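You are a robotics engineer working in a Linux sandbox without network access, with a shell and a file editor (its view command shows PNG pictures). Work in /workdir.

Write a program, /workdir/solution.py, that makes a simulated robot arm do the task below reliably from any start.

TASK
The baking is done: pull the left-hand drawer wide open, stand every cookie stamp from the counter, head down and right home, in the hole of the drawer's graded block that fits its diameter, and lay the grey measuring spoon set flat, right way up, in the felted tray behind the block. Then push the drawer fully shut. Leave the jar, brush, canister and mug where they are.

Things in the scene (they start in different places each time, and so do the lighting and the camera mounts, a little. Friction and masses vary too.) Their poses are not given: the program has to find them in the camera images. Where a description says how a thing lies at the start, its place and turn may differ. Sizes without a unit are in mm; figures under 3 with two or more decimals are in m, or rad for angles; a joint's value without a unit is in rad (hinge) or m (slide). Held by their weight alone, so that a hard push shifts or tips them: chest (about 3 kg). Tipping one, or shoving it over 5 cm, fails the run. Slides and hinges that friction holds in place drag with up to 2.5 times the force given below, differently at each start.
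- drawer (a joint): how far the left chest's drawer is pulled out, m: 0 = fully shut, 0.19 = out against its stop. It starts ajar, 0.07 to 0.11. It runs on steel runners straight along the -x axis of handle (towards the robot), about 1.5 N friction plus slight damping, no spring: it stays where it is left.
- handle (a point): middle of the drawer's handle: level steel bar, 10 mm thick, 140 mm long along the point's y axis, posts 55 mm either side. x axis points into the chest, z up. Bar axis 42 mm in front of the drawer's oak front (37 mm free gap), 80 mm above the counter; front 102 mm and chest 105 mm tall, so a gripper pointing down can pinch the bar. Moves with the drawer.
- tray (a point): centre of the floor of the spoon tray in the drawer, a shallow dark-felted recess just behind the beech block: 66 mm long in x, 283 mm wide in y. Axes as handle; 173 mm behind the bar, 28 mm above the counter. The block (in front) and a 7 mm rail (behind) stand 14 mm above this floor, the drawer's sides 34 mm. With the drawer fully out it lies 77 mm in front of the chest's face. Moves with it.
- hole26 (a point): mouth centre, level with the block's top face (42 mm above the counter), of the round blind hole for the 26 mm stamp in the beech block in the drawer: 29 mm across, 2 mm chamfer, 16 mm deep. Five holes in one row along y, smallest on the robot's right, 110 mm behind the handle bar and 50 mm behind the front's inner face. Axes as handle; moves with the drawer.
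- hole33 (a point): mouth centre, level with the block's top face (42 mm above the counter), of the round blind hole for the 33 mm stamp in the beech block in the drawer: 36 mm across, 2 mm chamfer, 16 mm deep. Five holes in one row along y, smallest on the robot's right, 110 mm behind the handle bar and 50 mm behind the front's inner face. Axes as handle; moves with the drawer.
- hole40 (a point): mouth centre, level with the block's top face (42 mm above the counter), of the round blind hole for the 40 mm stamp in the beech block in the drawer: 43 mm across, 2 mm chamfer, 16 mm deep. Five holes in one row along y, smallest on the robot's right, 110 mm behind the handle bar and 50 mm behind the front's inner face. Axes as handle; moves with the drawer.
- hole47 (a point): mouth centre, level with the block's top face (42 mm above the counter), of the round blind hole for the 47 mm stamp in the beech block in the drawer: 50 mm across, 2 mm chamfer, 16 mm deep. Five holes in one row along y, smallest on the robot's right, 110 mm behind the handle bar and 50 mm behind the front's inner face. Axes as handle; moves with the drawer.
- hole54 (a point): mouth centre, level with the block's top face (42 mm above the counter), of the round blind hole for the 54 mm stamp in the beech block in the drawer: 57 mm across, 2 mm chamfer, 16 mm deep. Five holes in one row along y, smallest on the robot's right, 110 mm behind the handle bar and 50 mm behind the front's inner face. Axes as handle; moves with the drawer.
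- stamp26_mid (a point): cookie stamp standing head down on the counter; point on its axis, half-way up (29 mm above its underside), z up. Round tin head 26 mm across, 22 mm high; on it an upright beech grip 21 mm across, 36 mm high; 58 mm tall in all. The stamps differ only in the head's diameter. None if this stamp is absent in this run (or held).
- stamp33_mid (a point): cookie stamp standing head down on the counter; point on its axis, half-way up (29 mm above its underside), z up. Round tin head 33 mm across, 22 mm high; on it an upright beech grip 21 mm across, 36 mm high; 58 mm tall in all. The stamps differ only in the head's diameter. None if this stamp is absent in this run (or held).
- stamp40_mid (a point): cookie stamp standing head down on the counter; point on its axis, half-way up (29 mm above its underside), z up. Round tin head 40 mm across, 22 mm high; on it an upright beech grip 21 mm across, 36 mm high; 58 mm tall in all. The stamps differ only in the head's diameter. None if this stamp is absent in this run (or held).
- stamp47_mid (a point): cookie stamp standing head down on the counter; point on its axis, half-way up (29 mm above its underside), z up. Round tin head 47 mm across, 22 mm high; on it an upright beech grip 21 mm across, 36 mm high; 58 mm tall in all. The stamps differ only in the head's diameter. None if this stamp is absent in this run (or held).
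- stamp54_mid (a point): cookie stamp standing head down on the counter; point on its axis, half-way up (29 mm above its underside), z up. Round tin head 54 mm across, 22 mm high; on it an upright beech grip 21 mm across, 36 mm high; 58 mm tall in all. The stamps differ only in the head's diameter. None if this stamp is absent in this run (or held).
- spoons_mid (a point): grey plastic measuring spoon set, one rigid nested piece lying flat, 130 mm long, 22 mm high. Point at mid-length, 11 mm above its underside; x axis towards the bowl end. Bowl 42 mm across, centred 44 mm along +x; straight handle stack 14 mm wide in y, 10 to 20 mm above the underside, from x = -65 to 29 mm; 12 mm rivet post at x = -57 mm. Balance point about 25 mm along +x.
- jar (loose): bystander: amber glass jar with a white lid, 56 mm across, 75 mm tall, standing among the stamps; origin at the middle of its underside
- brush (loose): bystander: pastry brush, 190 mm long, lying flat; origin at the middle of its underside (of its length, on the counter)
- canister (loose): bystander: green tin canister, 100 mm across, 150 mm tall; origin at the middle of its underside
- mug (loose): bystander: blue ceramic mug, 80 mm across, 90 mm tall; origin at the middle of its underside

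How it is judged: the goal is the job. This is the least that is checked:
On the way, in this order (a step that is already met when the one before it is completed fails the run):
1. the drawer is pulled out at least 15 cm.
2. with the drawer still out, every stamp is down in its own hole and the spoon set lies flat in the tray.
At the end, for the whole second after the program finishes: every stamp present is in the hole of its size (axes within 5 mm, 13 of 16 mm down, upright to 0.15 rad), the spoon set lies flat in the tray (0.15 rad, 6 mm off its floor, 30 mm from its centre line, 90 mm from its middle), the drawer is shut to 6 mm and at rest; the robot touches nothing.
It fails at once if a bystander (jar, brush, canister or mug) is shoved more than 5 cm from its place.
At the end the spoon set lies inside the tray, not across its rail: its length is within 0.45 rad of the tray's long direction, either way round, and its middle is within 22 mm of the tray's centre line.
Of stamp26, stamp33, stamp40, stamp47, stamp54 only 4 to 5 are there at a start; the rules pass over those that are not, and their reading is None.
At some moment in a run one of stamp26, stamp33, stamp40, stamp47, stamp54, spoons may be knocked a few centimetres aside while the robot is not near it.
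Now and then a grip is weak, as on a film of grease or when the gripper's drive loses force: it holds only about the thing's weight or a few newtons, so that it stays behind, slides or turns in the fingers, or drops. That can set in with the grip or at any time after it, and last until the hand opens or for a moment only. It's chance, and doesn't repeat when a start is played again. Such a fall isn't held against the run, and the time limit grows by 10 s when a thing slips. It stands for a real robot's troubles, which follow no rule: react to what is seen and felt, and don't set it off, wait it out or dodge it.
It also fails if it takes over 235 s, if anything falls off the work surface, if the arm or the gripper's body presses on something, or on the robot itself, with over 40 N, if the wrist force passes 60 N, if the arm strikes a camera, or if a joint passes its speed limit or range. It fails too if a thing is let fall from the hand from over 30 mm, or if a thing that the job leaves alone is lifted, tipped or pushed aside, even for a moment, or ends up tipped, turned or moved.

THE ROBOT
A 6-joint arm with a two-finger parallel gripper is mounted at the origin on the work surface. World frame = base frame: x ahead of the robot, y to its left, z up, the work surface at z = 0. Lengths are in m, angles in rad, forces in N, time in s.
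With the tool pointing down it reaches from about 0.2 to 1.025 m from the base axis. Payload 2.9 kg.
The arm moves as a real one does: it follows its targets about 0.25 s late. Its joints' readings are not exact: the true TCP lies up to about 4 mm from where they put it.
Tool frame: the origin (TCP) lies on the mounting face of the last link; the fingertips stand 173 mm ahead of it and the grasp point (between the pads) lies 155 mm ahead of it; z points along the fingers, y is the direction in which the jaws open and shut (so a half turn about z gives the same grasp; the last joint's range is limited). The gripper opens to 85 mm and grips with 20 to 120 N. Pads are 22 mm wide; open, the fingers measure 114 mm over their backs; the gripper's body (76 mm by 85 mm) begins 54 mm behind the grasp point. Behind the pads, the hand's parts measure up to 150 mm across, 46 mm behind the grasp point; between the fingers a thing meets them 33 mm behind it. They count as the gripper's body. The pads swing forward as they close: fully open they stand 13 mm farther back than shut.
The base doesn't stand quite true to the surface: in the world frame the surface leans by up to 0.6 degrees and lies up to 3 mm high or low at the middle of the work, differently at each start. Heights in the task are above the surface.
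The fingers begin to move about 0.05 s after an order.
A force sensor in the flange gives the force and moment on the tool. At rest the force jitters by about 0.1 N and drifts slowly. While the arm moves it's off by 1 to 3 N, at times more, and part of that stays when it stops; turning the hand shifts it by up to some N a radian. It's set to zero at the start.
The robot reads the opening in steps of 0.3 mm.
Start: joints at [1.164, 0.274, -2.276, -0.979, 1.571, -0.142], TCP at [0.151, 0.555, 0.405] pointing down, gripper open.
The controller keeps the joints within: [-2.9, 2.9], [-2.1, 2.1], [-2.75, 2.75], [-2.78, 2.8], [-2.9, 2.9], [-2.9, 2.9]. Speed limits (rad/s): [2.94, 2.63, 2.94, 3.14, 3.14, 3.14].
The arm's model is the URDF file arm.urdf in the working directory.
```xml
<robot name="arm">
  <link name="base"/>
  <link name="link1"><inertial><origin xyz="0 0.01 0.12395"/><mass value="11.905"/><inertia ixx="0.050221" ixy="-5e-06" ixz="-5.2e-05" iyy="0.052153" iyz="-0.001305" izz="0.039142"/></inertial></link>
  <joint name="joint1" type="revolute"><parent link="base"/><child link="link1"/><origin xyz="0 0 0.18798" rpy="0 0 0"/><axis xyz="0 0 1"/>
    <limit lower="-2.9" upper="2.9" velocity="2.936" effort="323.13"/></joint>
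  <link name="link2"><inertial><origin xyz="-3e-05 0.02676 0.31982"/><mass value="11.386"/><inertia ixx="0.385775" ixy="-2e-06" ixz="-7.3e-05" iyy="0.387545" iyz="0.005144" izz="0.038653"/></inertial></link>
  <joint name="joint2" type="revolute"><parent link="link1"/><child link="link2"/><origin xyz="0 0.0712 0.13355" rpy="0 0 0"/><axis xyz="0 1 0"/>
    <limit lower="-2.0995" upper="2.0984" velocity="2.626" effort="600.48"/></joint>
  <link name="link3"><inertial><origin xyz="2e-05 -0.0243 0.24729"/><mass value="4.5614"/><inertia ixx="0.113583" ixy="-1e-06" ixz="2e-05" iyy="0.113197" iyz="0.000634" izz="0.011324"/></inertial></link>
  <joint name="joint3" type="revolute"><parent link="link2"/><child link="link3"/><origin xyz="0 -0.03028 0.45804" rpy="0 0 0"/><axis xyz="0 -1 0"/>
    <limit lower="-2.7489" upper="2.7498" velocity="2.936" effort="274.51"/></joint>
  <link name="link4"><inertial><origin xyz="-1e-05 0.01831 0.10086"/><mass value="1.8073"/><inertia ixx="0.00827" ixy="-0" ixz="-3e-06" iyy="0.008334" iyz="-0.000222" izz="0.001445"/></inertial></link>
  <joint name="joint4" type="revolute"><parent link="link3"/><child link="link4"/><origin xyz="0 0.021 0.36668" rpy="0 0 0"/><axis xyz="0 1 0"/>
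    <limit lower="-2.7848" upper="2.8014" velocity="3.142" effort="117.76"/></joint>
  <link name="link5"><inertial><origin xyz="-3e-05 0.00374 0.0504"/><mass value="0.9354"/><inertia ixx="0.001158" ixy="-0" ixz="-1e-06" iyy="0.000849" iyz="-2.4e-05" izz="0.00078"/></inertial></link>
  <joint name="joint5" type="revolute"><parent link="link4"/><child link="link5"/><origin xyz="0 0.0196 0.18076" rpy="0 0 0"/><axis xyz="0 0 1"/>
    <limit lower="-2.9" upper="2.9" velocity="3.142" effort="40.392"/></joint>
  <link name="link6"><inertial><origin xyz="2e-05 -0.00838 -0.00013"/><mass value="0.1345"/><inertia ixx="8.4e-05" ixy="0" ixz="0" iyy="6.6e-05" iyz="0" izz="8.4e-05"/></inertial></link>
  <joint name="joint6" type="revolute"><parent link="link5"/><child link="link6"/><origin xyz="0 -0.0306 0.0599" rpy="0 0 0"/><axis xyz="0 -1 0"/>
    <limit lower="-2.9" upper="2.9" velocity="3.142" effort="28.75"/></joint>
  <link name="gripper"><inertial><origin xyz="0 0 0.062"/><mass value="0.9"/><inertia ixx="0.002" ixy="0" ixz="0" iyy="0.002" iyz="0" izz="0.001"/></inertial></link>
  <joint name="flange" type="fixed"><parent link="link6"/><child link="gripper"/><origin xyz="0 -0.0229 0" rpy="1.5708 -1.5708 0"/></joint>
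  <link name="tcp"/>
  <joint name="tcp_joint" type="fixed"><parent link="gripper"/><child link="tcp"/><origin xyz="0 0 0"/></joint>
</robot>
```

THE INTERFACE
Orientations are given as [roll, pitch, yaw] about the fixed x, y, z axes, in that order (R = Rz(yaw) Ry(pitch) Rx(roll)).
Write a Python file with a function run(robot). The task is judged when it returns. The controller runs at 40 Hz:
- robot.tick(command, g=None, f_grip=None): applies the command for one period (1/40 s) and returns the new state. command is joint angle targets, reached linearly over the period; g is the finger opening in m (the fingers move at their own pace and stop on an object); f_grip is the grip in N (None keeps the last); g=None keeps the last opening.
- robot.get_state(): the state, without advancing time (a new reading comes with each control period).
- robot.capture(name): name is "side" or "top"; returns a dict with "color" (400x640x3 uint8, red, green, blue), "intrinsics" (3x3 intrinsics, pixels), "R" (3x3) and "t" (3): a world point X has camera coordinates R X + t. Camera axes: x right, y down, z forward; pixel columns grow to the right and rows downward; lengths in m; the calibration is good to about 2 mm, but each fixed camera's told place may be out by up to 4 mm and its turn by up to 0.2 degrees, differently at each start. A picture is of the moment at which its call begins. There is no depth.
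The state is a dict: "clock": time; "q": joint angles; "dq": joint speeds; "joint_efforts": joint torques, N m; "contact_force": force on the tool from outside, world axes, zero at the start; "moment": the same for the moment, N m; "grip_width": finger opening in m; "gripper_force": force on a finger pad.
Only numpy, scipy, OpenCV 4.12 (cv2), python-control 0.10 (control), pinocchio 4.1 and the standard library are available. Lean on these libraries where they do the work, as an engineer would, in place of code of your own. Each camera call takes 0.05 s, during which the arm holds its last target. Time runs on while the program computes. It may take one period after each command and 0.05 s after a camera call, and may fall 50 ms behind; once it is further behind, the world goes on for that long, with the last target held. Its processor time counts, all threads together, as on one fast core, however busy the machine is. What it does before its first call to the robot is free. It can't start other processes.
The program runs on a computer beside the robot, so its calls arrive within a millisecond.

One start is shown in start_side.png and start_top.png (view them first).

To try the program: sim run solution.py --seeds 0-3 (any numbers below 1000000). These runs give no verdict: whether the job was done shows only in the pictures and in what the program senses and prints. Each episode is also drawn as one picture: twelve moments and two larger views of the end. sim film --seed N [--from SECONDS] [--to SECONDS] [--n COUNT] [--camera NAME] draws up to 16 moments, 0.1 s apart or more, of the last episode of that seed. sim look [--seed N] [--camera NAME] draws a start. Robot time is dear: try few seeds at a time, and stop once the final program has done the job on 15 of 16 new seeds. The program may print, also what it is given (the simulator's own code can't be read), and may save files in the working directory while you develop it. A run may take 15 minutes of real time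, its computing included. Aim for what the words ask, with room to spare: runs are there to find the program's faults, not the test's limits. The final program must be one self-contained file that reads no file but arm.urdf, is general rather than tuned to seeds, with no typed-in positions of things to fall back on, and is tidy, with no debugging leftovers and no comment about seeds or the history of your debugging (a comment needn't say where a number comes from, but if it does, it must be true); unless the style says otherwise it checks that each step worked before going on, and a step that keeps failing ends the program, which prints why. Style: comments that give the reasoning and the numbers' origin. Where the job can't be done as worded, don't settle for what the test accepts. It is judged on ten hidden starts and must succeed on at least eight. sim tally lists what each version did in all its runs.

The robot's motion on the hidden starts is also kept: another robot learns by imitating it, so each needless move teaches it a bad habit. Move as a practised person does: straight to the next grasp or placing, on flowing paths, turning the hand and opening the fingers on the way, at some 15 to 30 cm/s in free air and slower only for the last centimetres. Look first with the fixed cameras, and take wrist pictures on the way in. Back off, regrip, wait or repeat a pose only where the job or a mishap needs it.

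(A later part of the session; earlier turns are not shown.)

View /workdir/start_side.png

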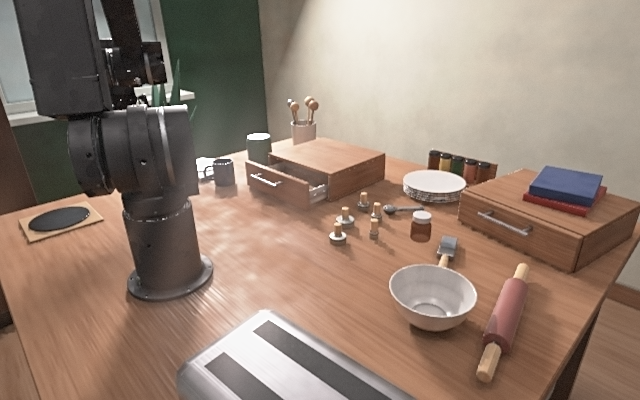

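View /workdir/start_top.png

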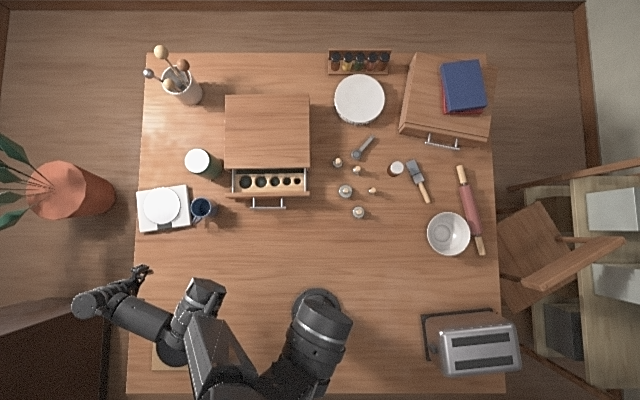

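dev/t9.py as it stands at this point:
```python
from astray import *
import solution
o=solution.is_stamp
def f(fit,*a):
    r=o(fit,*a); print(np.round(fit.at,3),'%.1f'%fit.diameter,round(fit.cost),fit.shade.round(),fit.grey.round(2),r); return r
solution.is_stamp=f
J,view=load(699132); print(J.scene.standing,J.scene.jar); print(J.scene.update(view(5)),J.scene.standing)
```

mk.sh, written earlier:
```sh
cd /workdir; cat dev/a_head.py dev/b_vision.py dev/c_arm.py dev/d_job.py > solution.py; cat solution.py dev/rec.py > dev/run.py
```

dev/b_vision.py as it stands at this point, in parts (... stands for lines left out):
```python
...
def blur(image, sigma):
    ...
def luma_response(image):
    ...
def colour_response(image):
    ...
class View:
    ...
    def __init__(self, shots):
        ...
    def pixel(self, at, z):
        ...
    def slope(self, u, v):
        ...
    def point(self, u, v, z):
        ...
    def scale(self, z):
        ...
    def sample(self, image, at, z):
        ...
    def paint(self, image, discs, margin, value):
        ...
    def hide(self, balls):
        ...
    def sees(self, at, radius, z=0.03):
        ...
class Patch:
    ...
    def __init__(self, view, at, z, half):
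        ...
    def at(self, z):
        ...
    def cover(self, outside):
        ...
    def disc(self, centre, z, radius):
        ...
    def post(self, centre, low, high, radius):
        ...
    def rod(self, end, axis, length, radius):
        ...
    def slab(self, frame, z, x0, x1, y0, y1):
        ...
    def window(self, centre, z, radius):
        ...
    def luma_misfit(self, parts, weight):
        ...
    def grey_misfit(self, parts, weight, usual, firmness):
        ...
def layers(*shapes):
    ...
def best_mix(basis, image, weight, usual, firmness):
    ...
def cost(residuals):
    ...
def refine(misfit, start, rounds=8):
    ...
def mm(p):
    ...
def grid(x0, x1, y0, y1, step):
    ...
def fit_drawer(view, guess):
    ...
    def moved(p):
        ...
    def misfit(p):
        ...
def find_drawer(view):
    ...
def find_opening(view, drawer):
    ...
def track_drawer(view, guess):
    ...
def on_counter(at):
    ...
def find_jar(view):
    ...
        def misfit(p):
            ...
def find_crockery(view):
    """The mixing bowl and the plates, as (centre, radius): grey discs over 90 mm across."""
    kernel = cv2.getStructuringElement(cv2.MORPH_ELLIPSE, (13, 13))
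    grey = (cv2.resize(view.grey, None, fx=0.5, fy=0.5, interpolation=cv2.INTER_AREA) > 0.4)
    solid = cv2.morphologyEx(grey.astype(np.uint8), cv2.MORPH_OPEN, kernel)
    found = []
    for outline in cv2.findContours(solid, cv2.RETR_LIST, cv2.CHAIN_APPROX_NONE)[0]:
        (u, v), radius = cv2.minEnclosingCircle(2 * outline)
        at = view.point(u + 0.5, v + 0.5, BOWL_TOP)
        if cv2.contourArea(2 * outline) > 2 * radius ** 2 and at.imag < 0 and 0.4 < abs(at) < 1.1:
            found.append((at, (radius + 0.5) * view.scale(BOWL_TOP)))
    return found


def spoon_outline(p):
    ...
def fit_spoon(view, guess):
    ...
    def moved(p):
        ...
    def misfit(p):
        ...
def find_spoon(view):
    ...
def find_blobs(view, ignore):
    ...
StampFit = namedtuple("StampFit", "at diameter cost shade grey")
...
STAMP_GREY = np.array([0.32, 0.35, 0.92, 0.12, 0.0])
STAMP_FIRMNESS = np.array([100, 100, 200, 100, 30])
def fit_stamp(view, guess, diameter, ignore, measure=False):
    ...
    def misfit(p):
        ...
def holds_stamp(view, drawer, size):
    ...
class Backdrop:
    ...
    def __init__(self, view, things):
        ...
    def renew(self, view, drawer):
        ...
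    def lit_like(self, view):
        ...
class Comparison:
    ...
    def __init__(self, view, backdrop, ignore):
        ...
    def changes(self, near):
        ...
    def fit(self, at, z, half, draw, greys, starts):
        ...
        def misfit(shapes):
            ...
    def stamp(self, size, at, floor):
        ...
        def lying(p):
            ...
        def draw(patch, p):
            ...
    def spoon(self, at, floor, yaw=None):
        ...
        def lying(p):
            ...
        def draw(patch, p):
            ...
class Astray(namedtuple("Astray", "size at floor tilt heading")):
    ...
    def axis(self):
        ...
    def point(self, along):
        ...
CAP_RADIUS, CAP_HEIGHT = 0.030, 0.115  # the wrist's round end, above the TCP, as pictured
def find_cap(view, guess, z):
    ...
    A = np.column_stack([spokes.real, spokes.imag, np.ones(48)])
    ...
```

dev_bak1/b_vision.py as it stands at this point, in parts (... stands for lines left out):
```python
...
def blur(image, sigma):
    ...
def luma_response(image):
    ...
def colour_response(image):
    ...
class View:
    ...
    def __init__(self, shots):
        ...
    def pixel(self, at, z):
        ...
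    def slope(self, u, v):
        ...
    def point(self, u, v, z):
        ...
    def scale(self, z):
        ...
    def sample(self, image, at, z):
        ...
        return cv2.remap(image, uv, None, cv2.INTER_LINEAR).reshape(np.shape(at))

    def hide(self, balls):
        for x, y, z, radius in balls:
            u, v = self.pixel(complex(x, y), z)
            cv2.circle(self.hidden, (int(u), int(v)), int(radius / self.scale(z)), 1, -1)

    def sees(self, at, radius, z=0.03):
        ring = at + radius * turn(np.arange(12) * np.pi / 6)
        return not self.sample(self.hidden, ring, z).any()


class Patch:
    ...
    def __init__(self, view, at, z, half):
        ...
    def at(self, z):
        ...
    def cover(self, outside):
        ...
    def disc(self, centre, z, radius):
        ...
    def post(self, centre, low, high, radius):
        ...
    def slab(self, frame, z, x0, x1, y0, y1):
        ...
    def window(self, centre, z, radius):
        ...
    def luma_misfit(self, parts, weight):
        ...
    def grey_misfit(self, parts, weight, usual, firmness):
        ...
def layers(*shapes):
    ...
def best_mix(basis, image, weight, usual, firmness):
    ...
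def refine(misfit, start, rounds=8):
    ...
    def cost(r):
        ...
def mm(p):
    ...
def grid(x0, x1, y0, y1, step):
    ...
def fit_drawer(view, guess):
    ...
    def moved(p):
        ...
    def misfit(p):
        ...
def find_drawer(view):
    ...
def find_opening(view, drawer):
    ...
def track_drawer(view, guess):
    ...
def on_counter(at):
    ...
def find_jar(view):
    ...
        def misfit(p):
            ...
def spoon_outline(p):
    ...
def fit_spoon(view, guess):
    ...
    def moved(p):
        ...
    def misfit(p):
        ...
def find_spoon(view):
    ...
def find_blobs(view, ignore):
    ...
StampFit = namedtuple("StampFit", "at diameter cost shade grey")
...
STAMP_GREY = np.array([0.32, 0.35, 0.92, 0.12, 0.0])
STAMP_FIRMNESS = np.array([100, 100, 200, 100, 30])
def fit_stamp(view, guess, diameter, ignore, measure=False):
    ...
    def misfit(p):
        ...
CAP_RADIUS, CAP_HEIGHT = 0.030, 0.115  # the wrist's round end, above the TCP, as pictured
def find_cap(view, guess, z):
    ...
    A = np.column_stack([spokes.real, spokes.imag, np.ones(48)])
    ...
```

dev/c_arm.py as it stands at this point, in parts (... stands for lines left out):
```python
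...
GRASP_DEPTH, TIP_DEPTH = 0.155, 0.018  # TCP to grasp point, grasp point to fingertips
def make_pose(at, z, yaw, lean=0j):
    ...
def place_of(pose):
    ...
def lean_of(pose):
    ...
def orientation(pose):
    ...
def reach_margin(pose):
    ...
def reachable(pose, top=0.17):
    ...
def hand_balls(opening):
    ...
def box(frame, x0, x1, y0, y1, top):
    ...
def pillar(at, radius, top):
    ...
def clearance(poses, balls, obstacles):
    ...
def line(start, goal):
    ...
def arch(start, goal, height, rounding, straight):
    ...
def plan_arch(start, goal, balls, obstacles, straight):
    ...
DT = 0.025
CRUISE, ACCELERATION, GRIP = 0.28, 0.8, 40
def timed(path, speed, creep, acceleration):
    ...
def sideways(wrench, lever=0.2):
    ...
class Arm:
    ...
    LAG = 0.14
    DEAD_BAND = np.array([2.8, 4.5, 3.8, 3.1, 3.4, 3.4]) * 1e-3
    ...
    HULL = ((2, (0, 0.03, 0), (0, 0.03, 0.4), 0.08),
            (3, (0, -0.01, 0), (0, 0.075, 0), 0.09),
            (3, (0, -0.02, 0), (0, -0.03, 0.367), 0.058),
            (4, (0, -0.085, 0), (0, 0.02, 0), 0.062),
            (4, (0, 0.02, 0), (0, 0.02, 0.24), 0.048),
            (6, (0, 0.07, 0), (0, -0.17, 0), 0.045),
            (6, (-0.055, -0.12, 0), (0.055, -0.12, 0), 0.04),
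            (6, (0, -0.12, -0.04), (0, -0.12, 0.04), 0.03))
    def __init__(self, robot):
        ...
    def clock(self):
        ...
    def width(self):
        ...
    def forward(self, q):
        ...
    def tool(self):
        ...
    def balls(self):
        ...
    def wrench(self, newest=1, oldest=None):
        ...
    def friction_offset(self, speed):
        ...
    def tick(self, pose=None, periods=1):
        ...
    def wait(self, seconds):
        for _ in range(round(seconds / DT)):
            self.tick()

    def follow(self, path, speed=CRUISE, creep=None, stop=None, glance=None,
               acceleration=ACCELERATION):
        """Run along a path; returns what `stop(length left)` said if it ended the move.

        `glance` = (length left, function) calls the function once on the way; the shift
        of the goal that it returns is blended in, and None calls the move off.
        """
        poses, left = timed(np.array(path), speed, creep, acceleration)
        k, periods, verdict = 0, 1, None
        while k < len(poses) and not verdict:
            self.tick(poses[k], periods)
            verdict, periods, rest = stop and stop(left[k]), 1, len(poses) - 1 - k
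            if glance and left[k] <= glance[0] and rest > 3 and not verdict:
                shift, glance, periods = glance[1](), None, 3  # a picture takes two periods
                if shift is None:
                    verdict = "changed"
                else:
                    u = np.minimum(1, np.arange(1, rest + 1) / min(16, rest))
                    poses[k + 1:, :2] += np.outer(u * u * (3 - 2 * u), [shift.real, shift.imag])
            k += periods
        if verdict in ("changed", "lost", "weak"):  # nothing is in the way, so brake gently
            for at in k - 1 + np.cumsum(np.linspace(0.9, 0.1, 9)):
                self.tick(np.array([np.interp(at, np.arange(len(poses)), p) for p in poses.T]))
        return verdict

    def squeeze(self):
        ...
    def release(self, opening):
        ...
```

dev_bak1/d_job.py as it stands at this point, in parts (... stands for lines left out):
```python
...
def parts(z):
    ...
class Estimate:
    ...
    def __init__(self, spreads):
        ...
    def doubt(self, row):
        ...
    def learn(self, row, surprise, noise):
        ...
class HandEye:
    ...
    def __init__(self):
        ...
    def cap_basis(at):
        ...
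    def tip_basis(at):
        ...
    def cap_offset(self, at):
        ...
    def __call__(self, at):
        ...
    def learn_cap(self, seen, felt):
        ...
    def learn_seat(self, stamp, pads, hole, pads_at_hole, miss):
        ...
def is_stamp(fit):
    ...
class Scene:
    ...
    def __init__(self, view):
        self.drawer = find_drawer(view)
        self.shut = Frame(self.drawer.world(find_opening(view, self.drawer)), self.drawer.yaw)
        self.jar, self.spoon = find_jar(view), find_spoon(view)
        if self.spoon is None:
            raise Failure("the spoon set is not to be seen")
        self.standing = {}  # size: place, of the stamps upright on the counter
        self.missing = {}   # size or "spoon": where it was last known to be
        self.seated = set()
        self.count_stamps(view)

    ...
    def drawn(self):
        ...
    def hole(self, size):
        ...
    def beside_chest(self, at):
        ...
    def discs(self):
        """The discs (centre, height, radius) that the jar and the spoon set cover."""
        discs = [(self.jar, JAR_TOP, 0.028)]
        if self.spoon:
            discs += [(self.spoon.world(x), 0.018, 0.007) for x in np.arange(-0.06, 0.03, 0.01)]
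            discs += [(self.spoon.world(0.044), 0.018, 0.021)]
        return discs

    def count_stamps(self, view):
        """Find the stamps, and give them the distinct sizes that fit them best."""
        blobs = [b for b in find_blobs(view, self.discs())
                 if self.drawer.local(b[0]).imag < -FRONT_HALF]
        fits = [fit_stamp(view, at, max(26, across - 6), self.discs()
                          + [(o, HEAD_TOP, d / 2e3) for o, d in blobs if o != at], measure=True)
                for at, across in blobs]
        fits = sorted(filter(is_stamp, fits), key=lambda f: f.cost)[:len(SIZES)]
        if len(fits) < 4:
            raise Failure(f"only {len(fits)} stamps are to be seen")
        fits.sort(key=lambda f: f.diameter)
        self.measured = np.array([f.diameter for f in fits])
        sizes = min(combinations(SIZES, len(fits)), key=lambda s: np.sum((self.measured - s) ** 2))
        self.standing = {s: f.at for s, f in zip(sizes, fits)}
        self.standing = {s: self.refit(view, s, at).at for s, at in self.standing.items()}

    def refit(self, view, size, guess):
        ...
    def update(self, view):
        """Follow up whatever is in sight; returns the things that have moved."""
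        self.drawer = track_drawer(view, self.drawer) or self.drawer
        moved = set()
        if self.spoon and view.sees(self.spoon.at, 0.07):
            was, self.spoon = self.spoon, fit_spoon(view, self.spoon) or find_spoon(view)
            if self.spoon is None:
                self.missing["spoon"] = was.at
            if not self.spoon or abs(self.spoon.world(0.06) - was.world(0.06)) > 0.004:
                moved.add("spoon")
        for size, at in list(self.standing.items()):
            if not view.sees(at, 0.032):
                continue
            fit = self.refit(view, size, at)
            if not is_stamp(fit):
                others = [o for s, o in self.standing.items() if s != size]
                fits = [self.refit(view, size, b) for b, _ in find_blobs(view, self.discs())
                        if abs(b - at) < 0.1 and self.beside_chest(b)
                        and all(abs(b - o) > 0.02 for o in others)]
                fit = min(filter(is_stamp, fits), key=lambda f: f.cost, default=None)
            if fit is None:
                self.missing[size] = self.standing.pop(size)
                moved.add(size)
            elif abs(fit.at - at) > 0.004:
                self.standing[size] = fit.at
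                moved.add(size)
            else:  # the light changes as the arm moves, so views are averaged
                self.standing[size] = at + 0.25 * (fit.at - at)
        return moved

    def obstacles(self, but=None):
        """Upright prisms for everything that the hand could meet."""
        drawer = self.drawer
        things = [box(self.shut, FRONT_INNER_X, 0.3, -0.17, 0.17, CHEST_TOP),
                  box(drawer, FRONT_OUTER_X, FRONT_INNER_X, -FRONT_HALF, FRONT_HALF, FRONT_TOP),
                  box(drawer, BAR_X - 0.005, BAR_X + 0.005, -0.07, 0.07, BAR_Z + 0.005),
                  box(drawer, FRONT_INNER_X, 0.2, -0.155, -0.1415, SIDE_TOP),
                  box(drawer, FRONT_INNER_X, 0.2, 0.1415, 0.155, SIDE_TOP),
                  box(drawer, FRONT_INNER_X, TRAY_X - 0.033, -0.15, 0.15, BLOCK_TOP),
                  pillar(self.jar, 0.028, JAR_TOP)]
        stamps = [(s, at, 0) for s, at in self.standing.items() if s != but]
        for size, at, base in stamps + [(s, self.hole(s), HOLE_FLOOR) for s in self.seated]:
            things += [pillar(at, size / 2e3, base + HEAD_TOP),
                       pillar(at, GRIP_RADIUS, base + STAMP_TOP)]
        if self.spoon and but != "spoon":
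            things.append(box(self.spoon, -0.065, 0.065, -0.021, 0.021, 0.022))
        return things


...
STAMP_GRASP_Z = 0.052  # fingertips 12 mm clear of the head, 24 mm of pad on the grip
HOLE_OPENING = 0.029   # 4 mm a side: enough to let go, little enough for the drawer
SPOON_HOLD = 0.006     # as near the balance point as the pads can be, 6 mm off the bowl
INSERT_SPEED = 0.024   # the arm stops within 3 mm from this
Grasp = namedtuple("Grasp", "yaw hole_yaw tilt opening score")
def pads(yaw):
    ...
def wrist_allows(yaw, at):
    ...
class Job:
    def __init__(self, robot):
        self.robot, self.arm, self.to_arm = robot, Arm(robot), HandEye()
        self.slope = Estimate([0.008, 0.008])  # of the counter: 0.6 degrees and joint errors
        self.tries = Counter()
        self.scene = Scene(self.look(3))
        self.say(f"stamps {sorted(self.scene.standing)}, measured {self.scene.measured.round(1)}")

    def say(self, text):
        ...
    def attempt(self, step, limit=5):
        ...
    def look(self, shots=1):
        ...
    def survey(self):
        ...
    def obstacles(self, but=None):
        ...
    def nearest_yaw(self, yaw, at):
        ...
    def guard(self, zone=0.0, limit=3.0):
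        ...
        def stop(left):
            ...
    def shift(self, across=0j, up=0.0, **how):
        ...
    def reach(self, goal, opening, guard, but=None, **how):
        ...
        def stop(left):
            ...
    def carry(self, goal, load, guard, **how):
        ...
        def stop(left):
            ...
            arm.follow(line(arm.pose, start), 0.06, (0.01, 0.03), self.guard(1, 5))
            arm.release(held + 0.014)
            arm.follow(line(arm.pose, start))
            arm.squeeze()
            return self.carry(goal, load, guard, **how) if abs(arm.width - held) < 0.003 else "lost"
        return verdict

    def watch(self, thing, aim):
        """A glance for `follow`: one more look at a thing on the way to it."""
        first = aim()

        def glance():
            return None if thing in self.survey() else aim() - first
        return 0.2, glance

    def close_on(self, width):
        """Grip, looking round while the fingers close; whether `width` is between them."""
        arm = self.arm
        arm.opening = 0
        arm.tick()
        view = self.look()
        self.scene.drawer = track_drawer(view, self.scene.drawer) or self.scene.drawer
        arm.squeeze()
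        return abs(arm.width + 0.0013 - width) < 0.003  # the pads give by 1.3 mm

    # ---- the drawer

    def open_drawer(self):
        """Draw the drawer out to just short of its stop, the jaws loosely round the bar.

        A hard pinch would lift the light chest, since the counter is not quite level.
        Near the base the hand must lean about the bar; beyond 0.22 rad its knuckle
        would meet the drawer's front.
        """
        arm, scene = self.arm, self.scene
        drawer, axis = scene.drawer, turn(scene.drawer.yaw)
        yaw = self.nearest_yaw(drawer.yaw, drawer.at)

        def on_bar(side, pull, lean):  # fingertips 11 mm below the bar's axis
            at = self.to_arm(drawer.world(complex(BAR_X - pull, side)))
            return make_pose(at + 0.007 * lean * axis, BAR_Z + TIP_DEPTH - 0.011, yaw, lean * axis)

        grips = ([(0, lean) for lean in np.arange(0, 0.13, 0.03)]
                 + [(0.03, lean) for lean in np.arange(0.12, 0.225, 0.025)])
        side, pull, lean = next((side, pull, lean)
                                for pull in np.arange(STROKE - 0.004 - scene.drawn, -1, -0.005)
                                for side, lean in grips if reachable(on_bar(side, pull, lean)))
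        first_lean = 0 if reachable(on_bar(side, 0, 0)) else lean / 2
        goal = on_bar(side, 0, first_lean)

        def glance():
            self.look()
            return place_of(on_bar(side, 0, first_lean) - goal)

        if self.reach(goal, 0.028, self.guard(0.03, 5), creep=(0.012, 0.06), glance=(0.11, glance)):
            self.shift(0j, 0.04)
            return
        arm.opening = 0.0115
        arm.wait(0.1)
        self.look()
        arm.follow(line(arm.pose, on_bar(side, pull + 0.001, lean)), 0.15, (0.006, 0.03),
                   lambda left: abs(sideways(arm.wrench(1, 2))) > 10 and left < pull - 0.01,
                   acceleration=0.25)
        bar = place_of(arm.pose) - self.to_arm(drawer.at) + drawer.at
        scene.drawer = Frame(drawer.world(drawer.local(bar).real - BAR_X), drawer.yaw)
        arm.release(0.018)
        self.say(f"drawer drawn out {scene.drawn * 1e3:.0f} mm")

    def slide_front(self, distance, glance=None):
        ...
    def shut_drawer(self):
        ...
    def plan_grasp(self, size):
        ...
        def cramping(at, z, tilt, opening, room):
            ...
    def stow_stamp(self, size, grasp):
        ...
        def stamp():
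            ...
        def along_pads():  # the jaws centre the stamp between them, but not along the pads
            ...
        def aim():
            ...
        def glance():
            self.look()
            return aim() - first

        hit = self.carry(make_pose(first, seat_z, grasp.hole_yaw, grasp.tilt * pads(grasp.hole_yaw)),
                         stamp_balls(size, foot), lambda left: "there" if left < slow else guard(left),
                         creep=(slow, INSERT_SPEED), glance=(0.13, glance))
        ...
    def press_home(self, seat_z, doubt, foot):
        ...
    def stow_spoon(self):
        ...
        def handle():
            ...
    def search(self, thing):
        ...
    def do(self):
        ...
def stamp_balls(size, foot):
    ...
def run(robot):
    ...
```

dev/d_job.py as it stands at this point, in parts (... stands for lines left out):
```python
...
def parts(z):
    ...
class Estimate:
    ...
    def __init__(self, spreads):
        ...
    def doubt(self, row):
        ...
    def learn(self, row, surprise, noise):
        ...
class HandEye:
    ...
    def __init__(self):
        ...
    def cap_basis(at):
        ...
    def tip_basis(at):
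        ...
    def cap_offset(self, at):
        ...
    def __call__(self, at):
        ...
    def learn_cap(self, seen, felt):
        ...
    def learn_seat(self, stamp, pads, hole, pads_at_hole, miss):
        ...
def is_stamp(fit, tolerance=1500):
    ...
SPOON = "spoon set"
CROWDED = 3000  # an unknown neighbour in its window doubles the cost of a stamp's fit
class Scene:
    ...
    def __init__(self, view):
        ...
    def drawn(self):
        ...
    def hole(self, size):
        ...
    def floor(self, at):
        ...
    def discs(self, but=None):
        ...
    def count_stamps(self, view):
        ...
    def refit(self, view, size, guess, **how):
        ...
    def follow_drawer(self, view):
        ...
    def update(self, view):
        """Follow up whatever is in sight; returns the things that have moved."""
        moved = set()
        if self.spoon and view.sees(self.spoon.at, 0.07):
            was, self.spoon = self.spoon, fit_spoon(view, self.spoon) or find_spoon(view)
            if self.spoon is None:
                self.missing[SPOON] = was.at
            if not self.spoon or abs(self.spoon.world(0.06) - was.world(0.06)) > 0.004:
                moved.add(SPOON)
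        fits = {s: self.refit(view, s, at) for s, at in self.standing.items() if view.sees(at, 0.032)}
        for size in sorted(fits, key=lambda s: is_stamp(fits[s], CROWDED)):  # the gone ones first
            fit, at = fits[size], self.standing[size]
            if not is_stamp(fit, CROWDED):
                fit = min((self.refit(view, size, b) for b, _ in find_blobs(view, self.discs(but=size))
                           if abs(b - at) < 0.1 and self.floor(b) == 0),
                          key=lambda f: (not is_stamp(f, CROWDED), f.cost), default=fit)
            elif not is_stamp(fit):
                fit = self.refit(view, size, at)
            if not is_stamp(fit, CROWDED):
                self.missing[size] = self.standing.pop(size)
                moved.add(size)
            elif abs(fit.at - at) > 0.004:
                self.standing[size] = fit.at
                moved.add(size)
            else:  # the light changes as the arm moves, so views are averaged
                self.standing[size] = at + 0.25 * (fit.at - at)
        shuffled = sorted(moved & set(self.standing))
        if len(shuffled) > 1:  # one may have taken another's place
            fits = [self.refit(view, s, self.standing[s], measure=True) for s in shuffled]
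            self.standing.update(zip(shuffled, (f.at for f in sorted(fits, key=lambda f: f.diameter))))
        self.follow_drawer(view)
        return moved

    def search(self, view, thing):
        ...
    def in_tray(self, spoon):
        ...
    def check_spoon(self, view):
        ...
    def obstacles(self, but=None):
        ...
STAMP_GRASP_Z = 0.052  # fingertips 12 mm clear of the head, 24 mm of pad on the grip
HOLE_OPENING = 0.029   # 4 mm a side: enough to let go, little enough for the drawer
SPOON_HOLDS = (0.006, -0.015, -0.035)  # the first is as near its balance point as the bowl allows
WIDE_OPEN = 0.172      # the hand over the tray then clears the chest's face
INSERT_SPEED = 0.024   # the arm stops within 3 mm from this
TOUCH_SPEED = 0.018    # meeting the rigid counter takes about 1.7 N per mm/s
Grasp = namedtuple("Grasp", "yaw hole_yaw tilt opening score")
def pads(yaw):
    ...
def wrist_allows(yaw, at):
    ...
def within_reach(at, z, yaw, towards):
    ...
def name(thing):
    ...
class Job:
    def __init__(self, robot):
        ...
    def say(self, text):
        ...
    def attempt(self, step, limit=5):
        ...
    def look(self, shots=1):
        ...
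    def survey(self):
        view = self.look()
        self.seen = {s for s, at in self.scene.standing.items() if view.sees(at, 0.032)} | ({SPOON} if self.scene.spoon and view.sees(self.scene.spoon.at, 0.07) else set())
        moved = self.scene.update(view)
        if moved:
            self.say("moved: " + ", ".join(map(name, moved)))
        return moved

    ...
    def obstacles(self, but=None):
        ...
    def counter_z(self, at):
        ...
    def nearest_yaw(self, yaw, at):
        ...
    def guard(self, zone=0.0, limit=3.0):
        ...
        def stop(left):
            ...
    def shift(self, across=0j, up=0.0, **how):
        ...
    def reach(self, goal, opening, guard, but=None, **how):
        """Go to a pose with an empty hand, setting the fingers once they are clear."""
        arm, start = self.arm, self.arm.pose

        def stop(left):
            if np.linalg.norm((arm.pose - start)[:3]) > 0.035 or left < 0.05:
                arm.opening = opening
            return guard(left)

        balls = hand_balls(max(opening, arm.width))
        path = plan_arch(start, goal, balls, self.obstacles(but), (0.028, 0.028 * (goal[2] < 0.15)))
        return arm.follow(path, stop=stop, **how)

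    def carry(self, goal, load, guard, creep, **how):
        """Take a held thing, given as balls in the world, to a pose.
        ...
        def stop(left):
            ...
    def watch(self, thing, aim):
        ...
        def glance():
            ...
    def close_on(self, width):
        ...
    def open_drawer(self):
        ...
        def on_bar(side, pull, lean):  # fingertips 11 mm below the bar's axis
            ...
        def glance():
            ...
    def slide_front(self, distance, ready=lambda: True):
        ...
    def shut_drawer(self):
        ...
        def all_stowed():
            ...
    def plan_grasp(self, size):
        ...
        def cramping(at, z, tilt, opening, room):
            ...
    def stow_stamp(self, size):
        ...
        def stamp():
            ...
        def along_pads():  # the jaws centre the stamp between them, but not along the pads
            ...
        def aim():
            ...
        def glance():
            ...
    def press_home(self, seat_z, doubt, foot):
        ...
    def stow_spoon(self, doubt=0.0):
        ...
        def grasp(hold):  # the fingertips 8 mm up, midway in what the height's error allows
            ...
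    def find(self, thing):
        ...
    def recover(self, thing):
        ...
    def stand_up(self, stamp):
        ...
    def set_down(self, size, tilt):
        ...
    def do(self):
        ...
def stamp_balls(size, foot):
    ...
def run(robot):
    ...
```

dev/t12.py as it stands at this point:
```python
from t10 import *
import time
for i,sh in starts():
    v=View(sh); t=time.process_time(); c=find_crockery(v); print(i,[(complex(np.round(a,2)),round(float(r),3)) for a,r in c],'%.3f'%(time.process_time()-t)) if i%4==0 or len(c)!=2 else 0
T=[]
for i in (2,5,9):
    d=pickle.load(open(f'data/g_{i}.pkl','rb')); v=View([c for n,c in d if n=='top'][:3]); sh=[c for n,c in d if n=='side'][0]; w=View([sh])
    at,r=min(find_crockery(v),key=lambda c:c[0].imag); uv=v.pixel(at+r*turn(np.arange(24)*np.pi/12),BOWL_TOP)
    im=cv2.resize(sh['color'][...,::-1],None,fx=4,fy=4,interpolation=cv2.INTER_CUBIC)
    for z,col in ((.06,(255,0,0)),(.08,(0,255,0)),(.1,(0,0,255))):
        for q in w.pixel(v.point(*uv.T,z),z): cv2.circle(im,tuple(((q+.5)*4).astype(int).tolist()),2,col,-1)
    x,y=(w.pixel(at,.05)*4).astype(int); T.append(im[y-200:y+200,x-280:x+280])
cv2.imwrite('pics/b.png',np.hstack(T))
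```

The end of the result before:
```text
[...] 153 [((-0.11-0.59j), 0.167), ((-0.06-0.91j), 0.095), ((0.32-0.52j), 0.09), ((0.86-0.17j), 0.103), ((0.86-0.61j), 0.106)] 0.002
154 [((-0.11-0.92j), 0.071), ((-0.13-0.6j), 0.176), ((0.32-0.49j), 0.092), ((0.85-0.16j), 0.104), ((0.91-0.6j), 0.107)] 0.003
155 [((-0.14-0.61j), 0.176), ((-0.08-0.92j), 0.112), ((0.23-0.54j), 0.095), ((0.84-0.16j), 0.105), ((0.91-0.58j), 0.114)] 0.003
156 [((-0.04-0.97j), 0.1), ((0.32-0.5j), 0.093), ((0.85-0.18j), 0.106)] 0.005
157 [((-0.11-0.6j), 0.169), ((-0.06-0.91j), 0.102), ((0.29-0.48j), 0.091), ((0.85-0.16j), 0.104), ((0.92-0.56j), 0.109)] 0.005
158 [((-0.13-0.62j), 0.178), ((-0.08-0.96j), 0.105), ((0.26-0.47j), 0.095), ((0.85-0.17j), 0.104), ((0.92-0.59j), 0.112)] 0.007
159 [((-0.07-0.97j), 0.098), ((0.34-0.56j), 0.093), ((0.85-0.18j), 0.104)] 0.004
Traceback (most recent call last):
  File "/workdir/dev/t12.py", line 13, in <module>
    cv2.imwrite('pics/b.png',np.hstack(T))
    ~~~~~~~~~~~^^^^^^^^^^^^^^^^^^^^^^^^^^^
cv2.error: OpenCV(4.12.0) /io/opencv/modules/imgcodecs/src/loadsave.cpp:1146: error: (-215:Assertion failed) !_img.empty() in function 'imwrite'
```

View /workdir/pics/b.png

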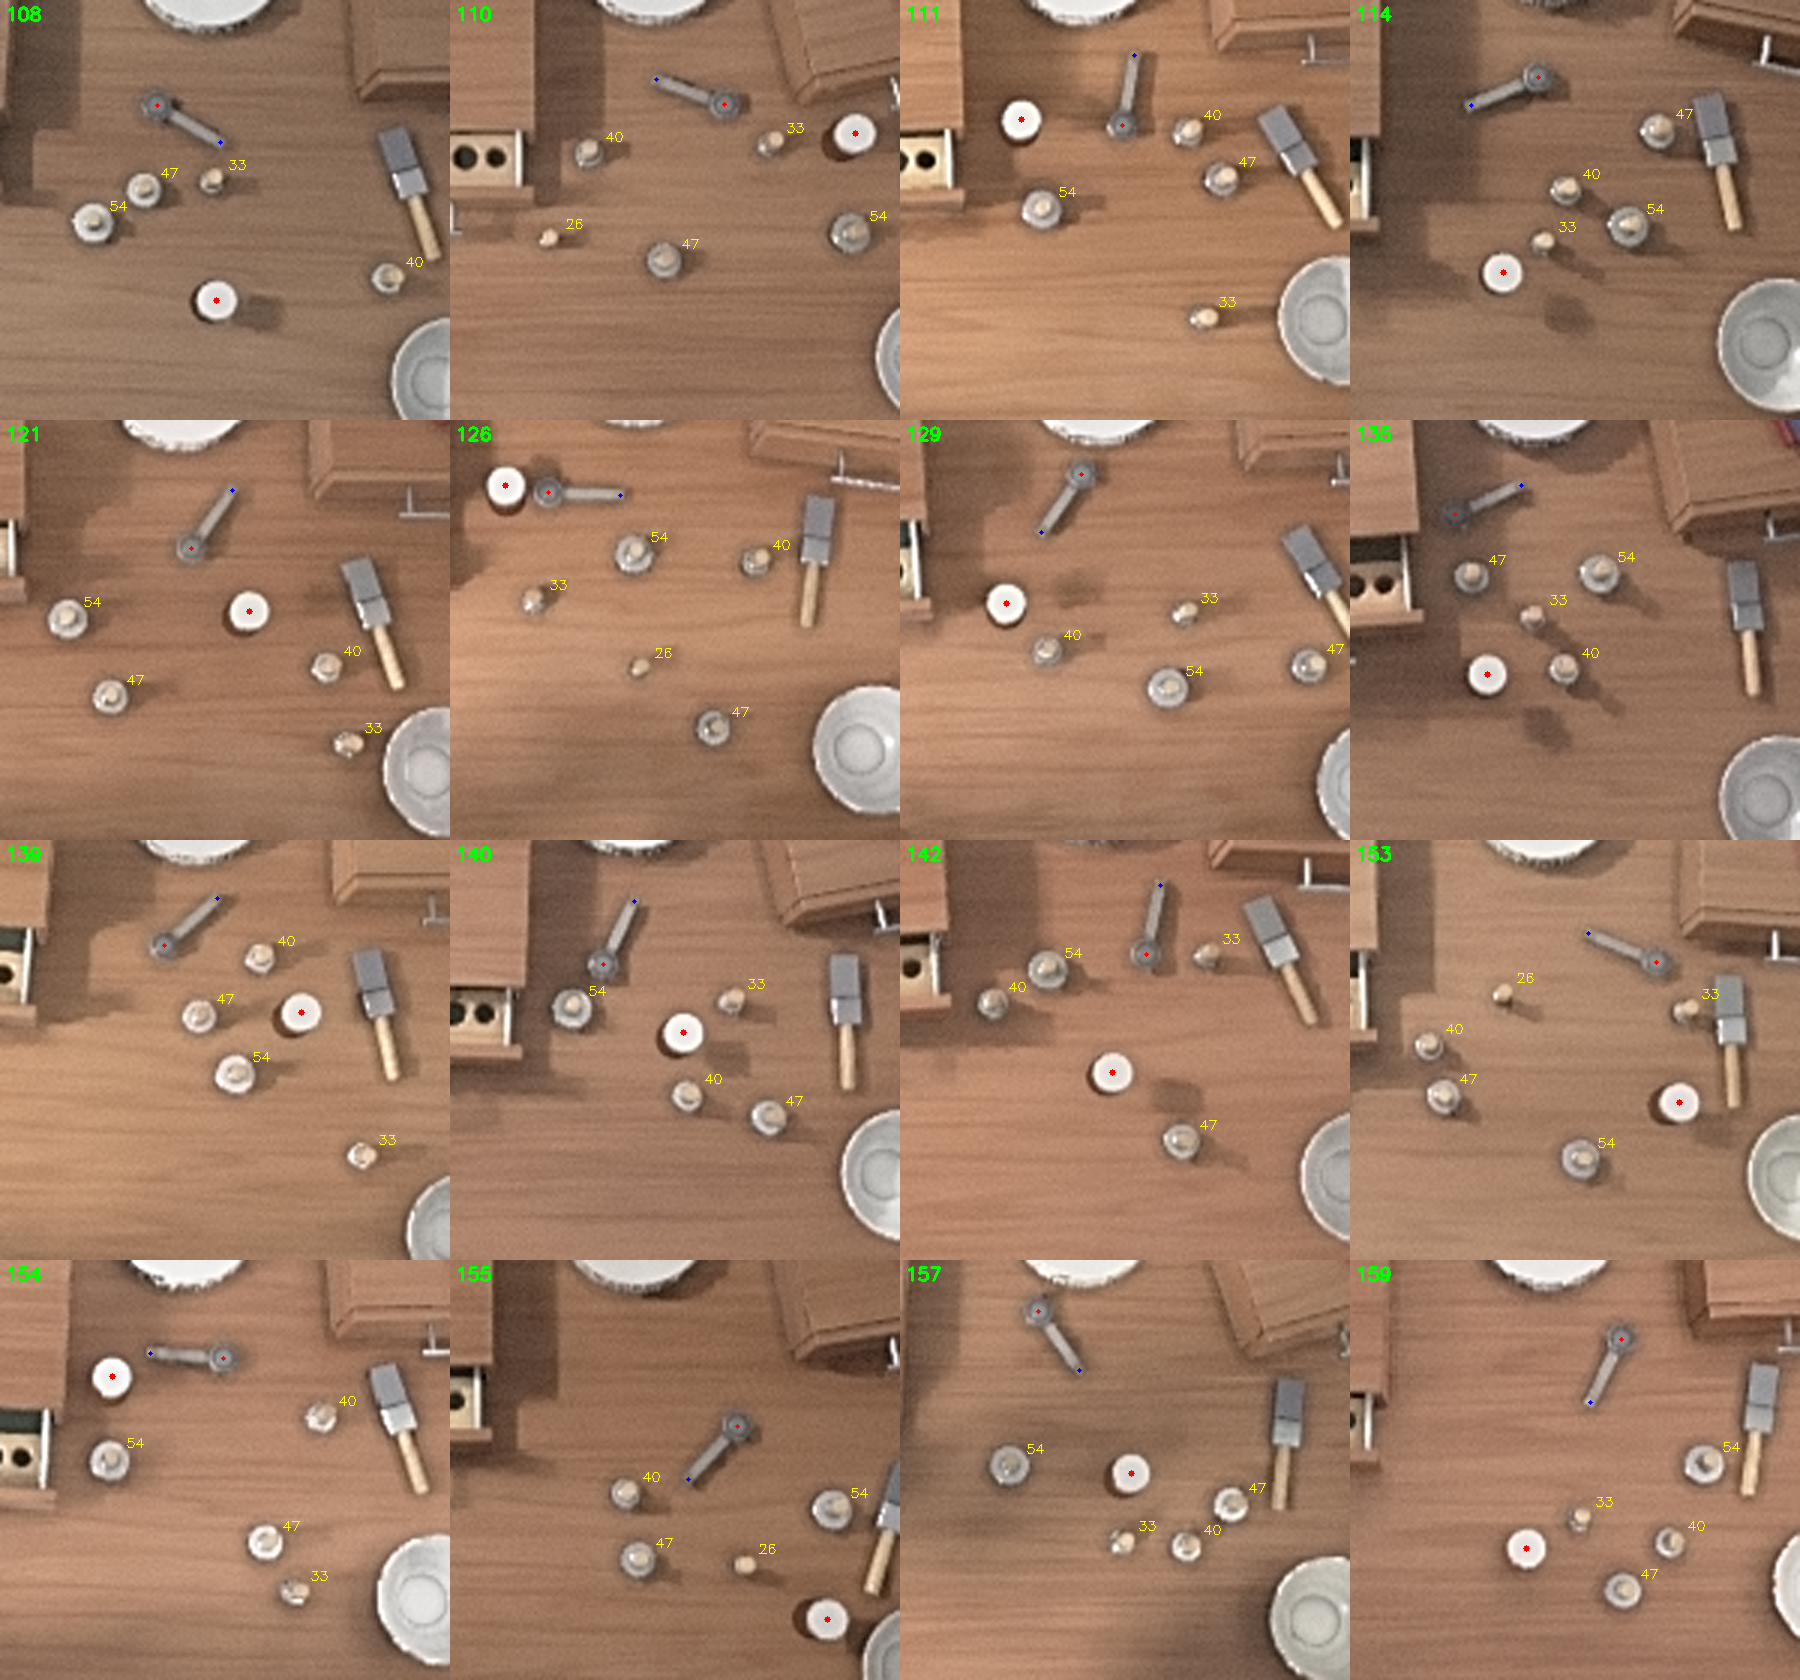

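```bash
cd /workdir && python3 - <<'EOF'
p='dev/b_vision.py'; s=open(p).read()
s=s.replace("and at.imag < 0 and 0.4 < abs(at) < 1.1:","and at.imag < 0 and at.real > 0.1:")
s=s.replace('''    def sees(self, at, radius, z=0.03):''','''    def margin(self, balls, points, z=0.03):
        """How far the balls' image stays from hiding any of some points, in metres."""
        eye, enlarged = complex(*self.eye[:2]), (self.eye[2] - z) / (self.eye[2] - balls[:, 2])
        centres = eye + (balls[:, 0] + 1j * balls[:, 1] - eye) * enlarged
        return (abs(points[:, None] - centres) - balls[:, 3] * enlarged).min()

    def sees(self, at, radius, z=0.03):''')
open(p,'w').write(s)

p='dev/c_arm.py'; s=open(p).read()
s=s.replace('''        `glance` = (length left, function) calls the function once on the way; the shift
        of the goal that it returns is blended in, and None calls the move off.''','''        `glance` = (due, look) calls `look` once, when `due(length left)`; the shift of
        the goal that it returns is blended in, and None calls the move off.''')
s=s.replace("if glance and left[k] <= glance[0] and rest > 3 and not verdict:","if glance and rest > 3 and not verdict and glance[0](left[k]):")
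open(p,'w').write(s)

p='dev/d_job.py'; s=open(p).read()
s=s.replace("glance=(0.11, glance)","glance=(lambda left: left < 0.11, glance)").replace("glance=(0.13, glance)","glance=(lambda left: left < 0.13, glance)")
a=s.index("    def watch("); b=s.index("    def close_on(")
s=s[:a]+'''    def watch(self, thing, aim):
        """A glance for `follow`: a last look at a thing, before the arm comes to hide it."""
        first, outline, margins = aim(), self.scene.outline(thing), deque([0.0], maxlen=2)

        def due(left):
            margins.append(self.camera.margin(self.arm.balls(), outline))
            soon = margins[1] + 2 * (margins[1] - margins[0])
            return margins[1] > 0.004 and (left < 0.16 or soon < 0.008)

        def glance():
            if thing in self.survey() or self.scene.missing or self.scene.drawn < WIDE_OPEN:
                self.attempt("reach a thing before it moves", 12)
                return None
            print("   glance", thing, thing in self.seen, round(abs(place_of(self.arm.pose) - first), 3))
            return aim() - first
        return due, glance

'''+s[b:]
s=s.replace('''        self.scene = Scene(self.look(3))
''','''        self.camera = self.look(3)
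        self.scene = Scene(self.camera)
''')
s=s.replace("self.seen = {s for s, at in self.scene.standing.items() if view.sees(at, 0.032)} | ({SPOON} if self.scene.spoon and view.sees(self.scene.spoon.at, 0.07) else set())","self.seen = {s for s in [*self.scene.standing] + [SPOON] * bool(self.scene.spoon) if self.scene.in_sight(view, s)}")
s=s.replace("if self.spoon and view.sees(self.spoon.at, 0.07):","if self.spoon and self.in_sight(view, SPOON):")
s=s.replace("fits = {s: self.refit(view, s, at) for s, at in self.standing.items() if view.sees(at, 0.032)}","fits = {s: self.refit(view, s, at) for s, at in self.standing.items() if self.in_sight(view, s)}")
s=s.replace('''    def count_stamps(self, view):
        """Find the stamps, and give them the distinct sizes that fit them best."""
        blobs = [b for b in find_blobs(view, self.discs())
                 if self.drawer.local(b[0]).imag < -FRONT_HALF]
''','''    def outline(self, thing):
        """Points round a thing on the counter that must be in sight for it to be fitted."""
        if thing == SPOON:
            return self.spoon.world(grid(-0.07, 0.071, -0.025, 0.026, 0.025)[:, ::2].ravel())
        return self.standing[thing] + 0.03 * turn(np.arange(12) * np.pi / 6)

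    def in_sight(self, view, thing):
        return not view.sample(view.hidden, self.outline(thing), 0.03).any()

    def count_stamps(self, view):
        """Find the stamps, and give them the distinct sizes that fit them best."""
        # Beyond 0.76 m stands the other chest, whose corners can look like a small stamp.
        blobs = [(at, across) for at, across in find_blobs(view, self.discs())
                 if self.drawer.local(at).imag < -FRONT_HALF and abs(at) < 0.76]
''')
a=s.index("        fits = sorted(filter(is_stamp"); b=s.index("        self.standing = {s: f.at for s, f in zip(sizes, fits)}")
s=s[:a]+'''        fits = sorted((f for f in fits if is_stamp(f) and f.shade[0] > 1.15 * f.shade[-1]),
                      key=lambda f: f.diameter)
        if len(fits) < 4:
            raise Failure(f"only {len(fits)} stamps are to be seen")

        def mismatch(choice):  # a head under 23 mm cannot be told from the grip
            errors = [max(f.diameter, 23) - size for f, size in zip(*choice)]
            return np.sum(np.square(errors) - 60)

        fits, sizes = min(((f, s) for n in (4, 5) for f in combinations(fits, n)
                           for s in combinations(SIZES, n)), key=mismatch)
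        self.measured = np.array([f.diameter for f in fits])
'''+s[b:]
s=s.replace('''        self.jar, self.spoon = find_jar(view), find_spoon(view)
''','''        self.jar, self.spoon, self.crockery = find_jar(view), find_spoon(view), find_crockery(view)
''')
s=s.replace('''                  pillar(self.jar, 0.028, JAR_TOP)]
''','''                  pillar(self.jar, 0.028, JAR_TOP)]
        things += [pillar(at, radius, BOWL_TOP) for at, radius in self.crockery]
''')
s=s.replace('''(0.028, 0.028 * (goal[2] < 0.15)))
''','''(0.028, 0.028 * (goal[2] < 0.15)))
        # A leaning hand draws back along its fingers, lest they hook what is between them.
        risen = np.clip(np.maximum.accumulate(path[:, 2]) - start[2], 0, 0.028)
        path[:, :2] += np.outer(risen * np.clip(np.linspace(2, -0.5, len(path)), 0, 1), start[4:])
''')
open(p,'w').write(s)
EOF
sed -i 's/^for i,sh in starts():/for i,sh in []:/' dev/t12.py; sed -i 's/key=lambda c:c\[0\].imag/key=lambda c:c[0].real/' dev/t12.py; sh dev/mk.sh; OMP_NUM_THREADS=1 python3 dev/t12.py; OMP_NUM_THREADS=1 python3 dev/t10.py | egrep '^(120|153|138|158|[0-9]+ [a-z])'; OMP_NUM_THREADS=1 python3 dev/t9.py | grep stamps
```

View /workdir/pics/b.png

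```text
120 [26, 33, 40, 54] [24.2 33.6 40.7 54.2] (0.55+0.23j) 0.04 0.107 (0.61-0.19j) (0.4-0.25j)
138 [26, 33, 40, 47, 54] [28.6 31.9 40.2 48.6 55.4] (0.58+0.14j) 0.08 0.072 (0.67-0.23j) (0.63-0.36j)
153 [26, 33, 40, 47, 54] [16.4 32.6 38.8 46.7 53.1] (0.56+0.22j) 0.04 0.104 (0.64-0.3j) (0.42-0.35j)
158 [26, 33, 40, 47, 54] [24.4 30.5 39.9 48.4 55.1] (0.62+0.24j) 0.01 0.074 (0.67-0.15j) (0.45-0.33j)
  0.0 s  stamps [26, 33, 47, 54], measured [26.8 32.3 47.1 54.3]
```

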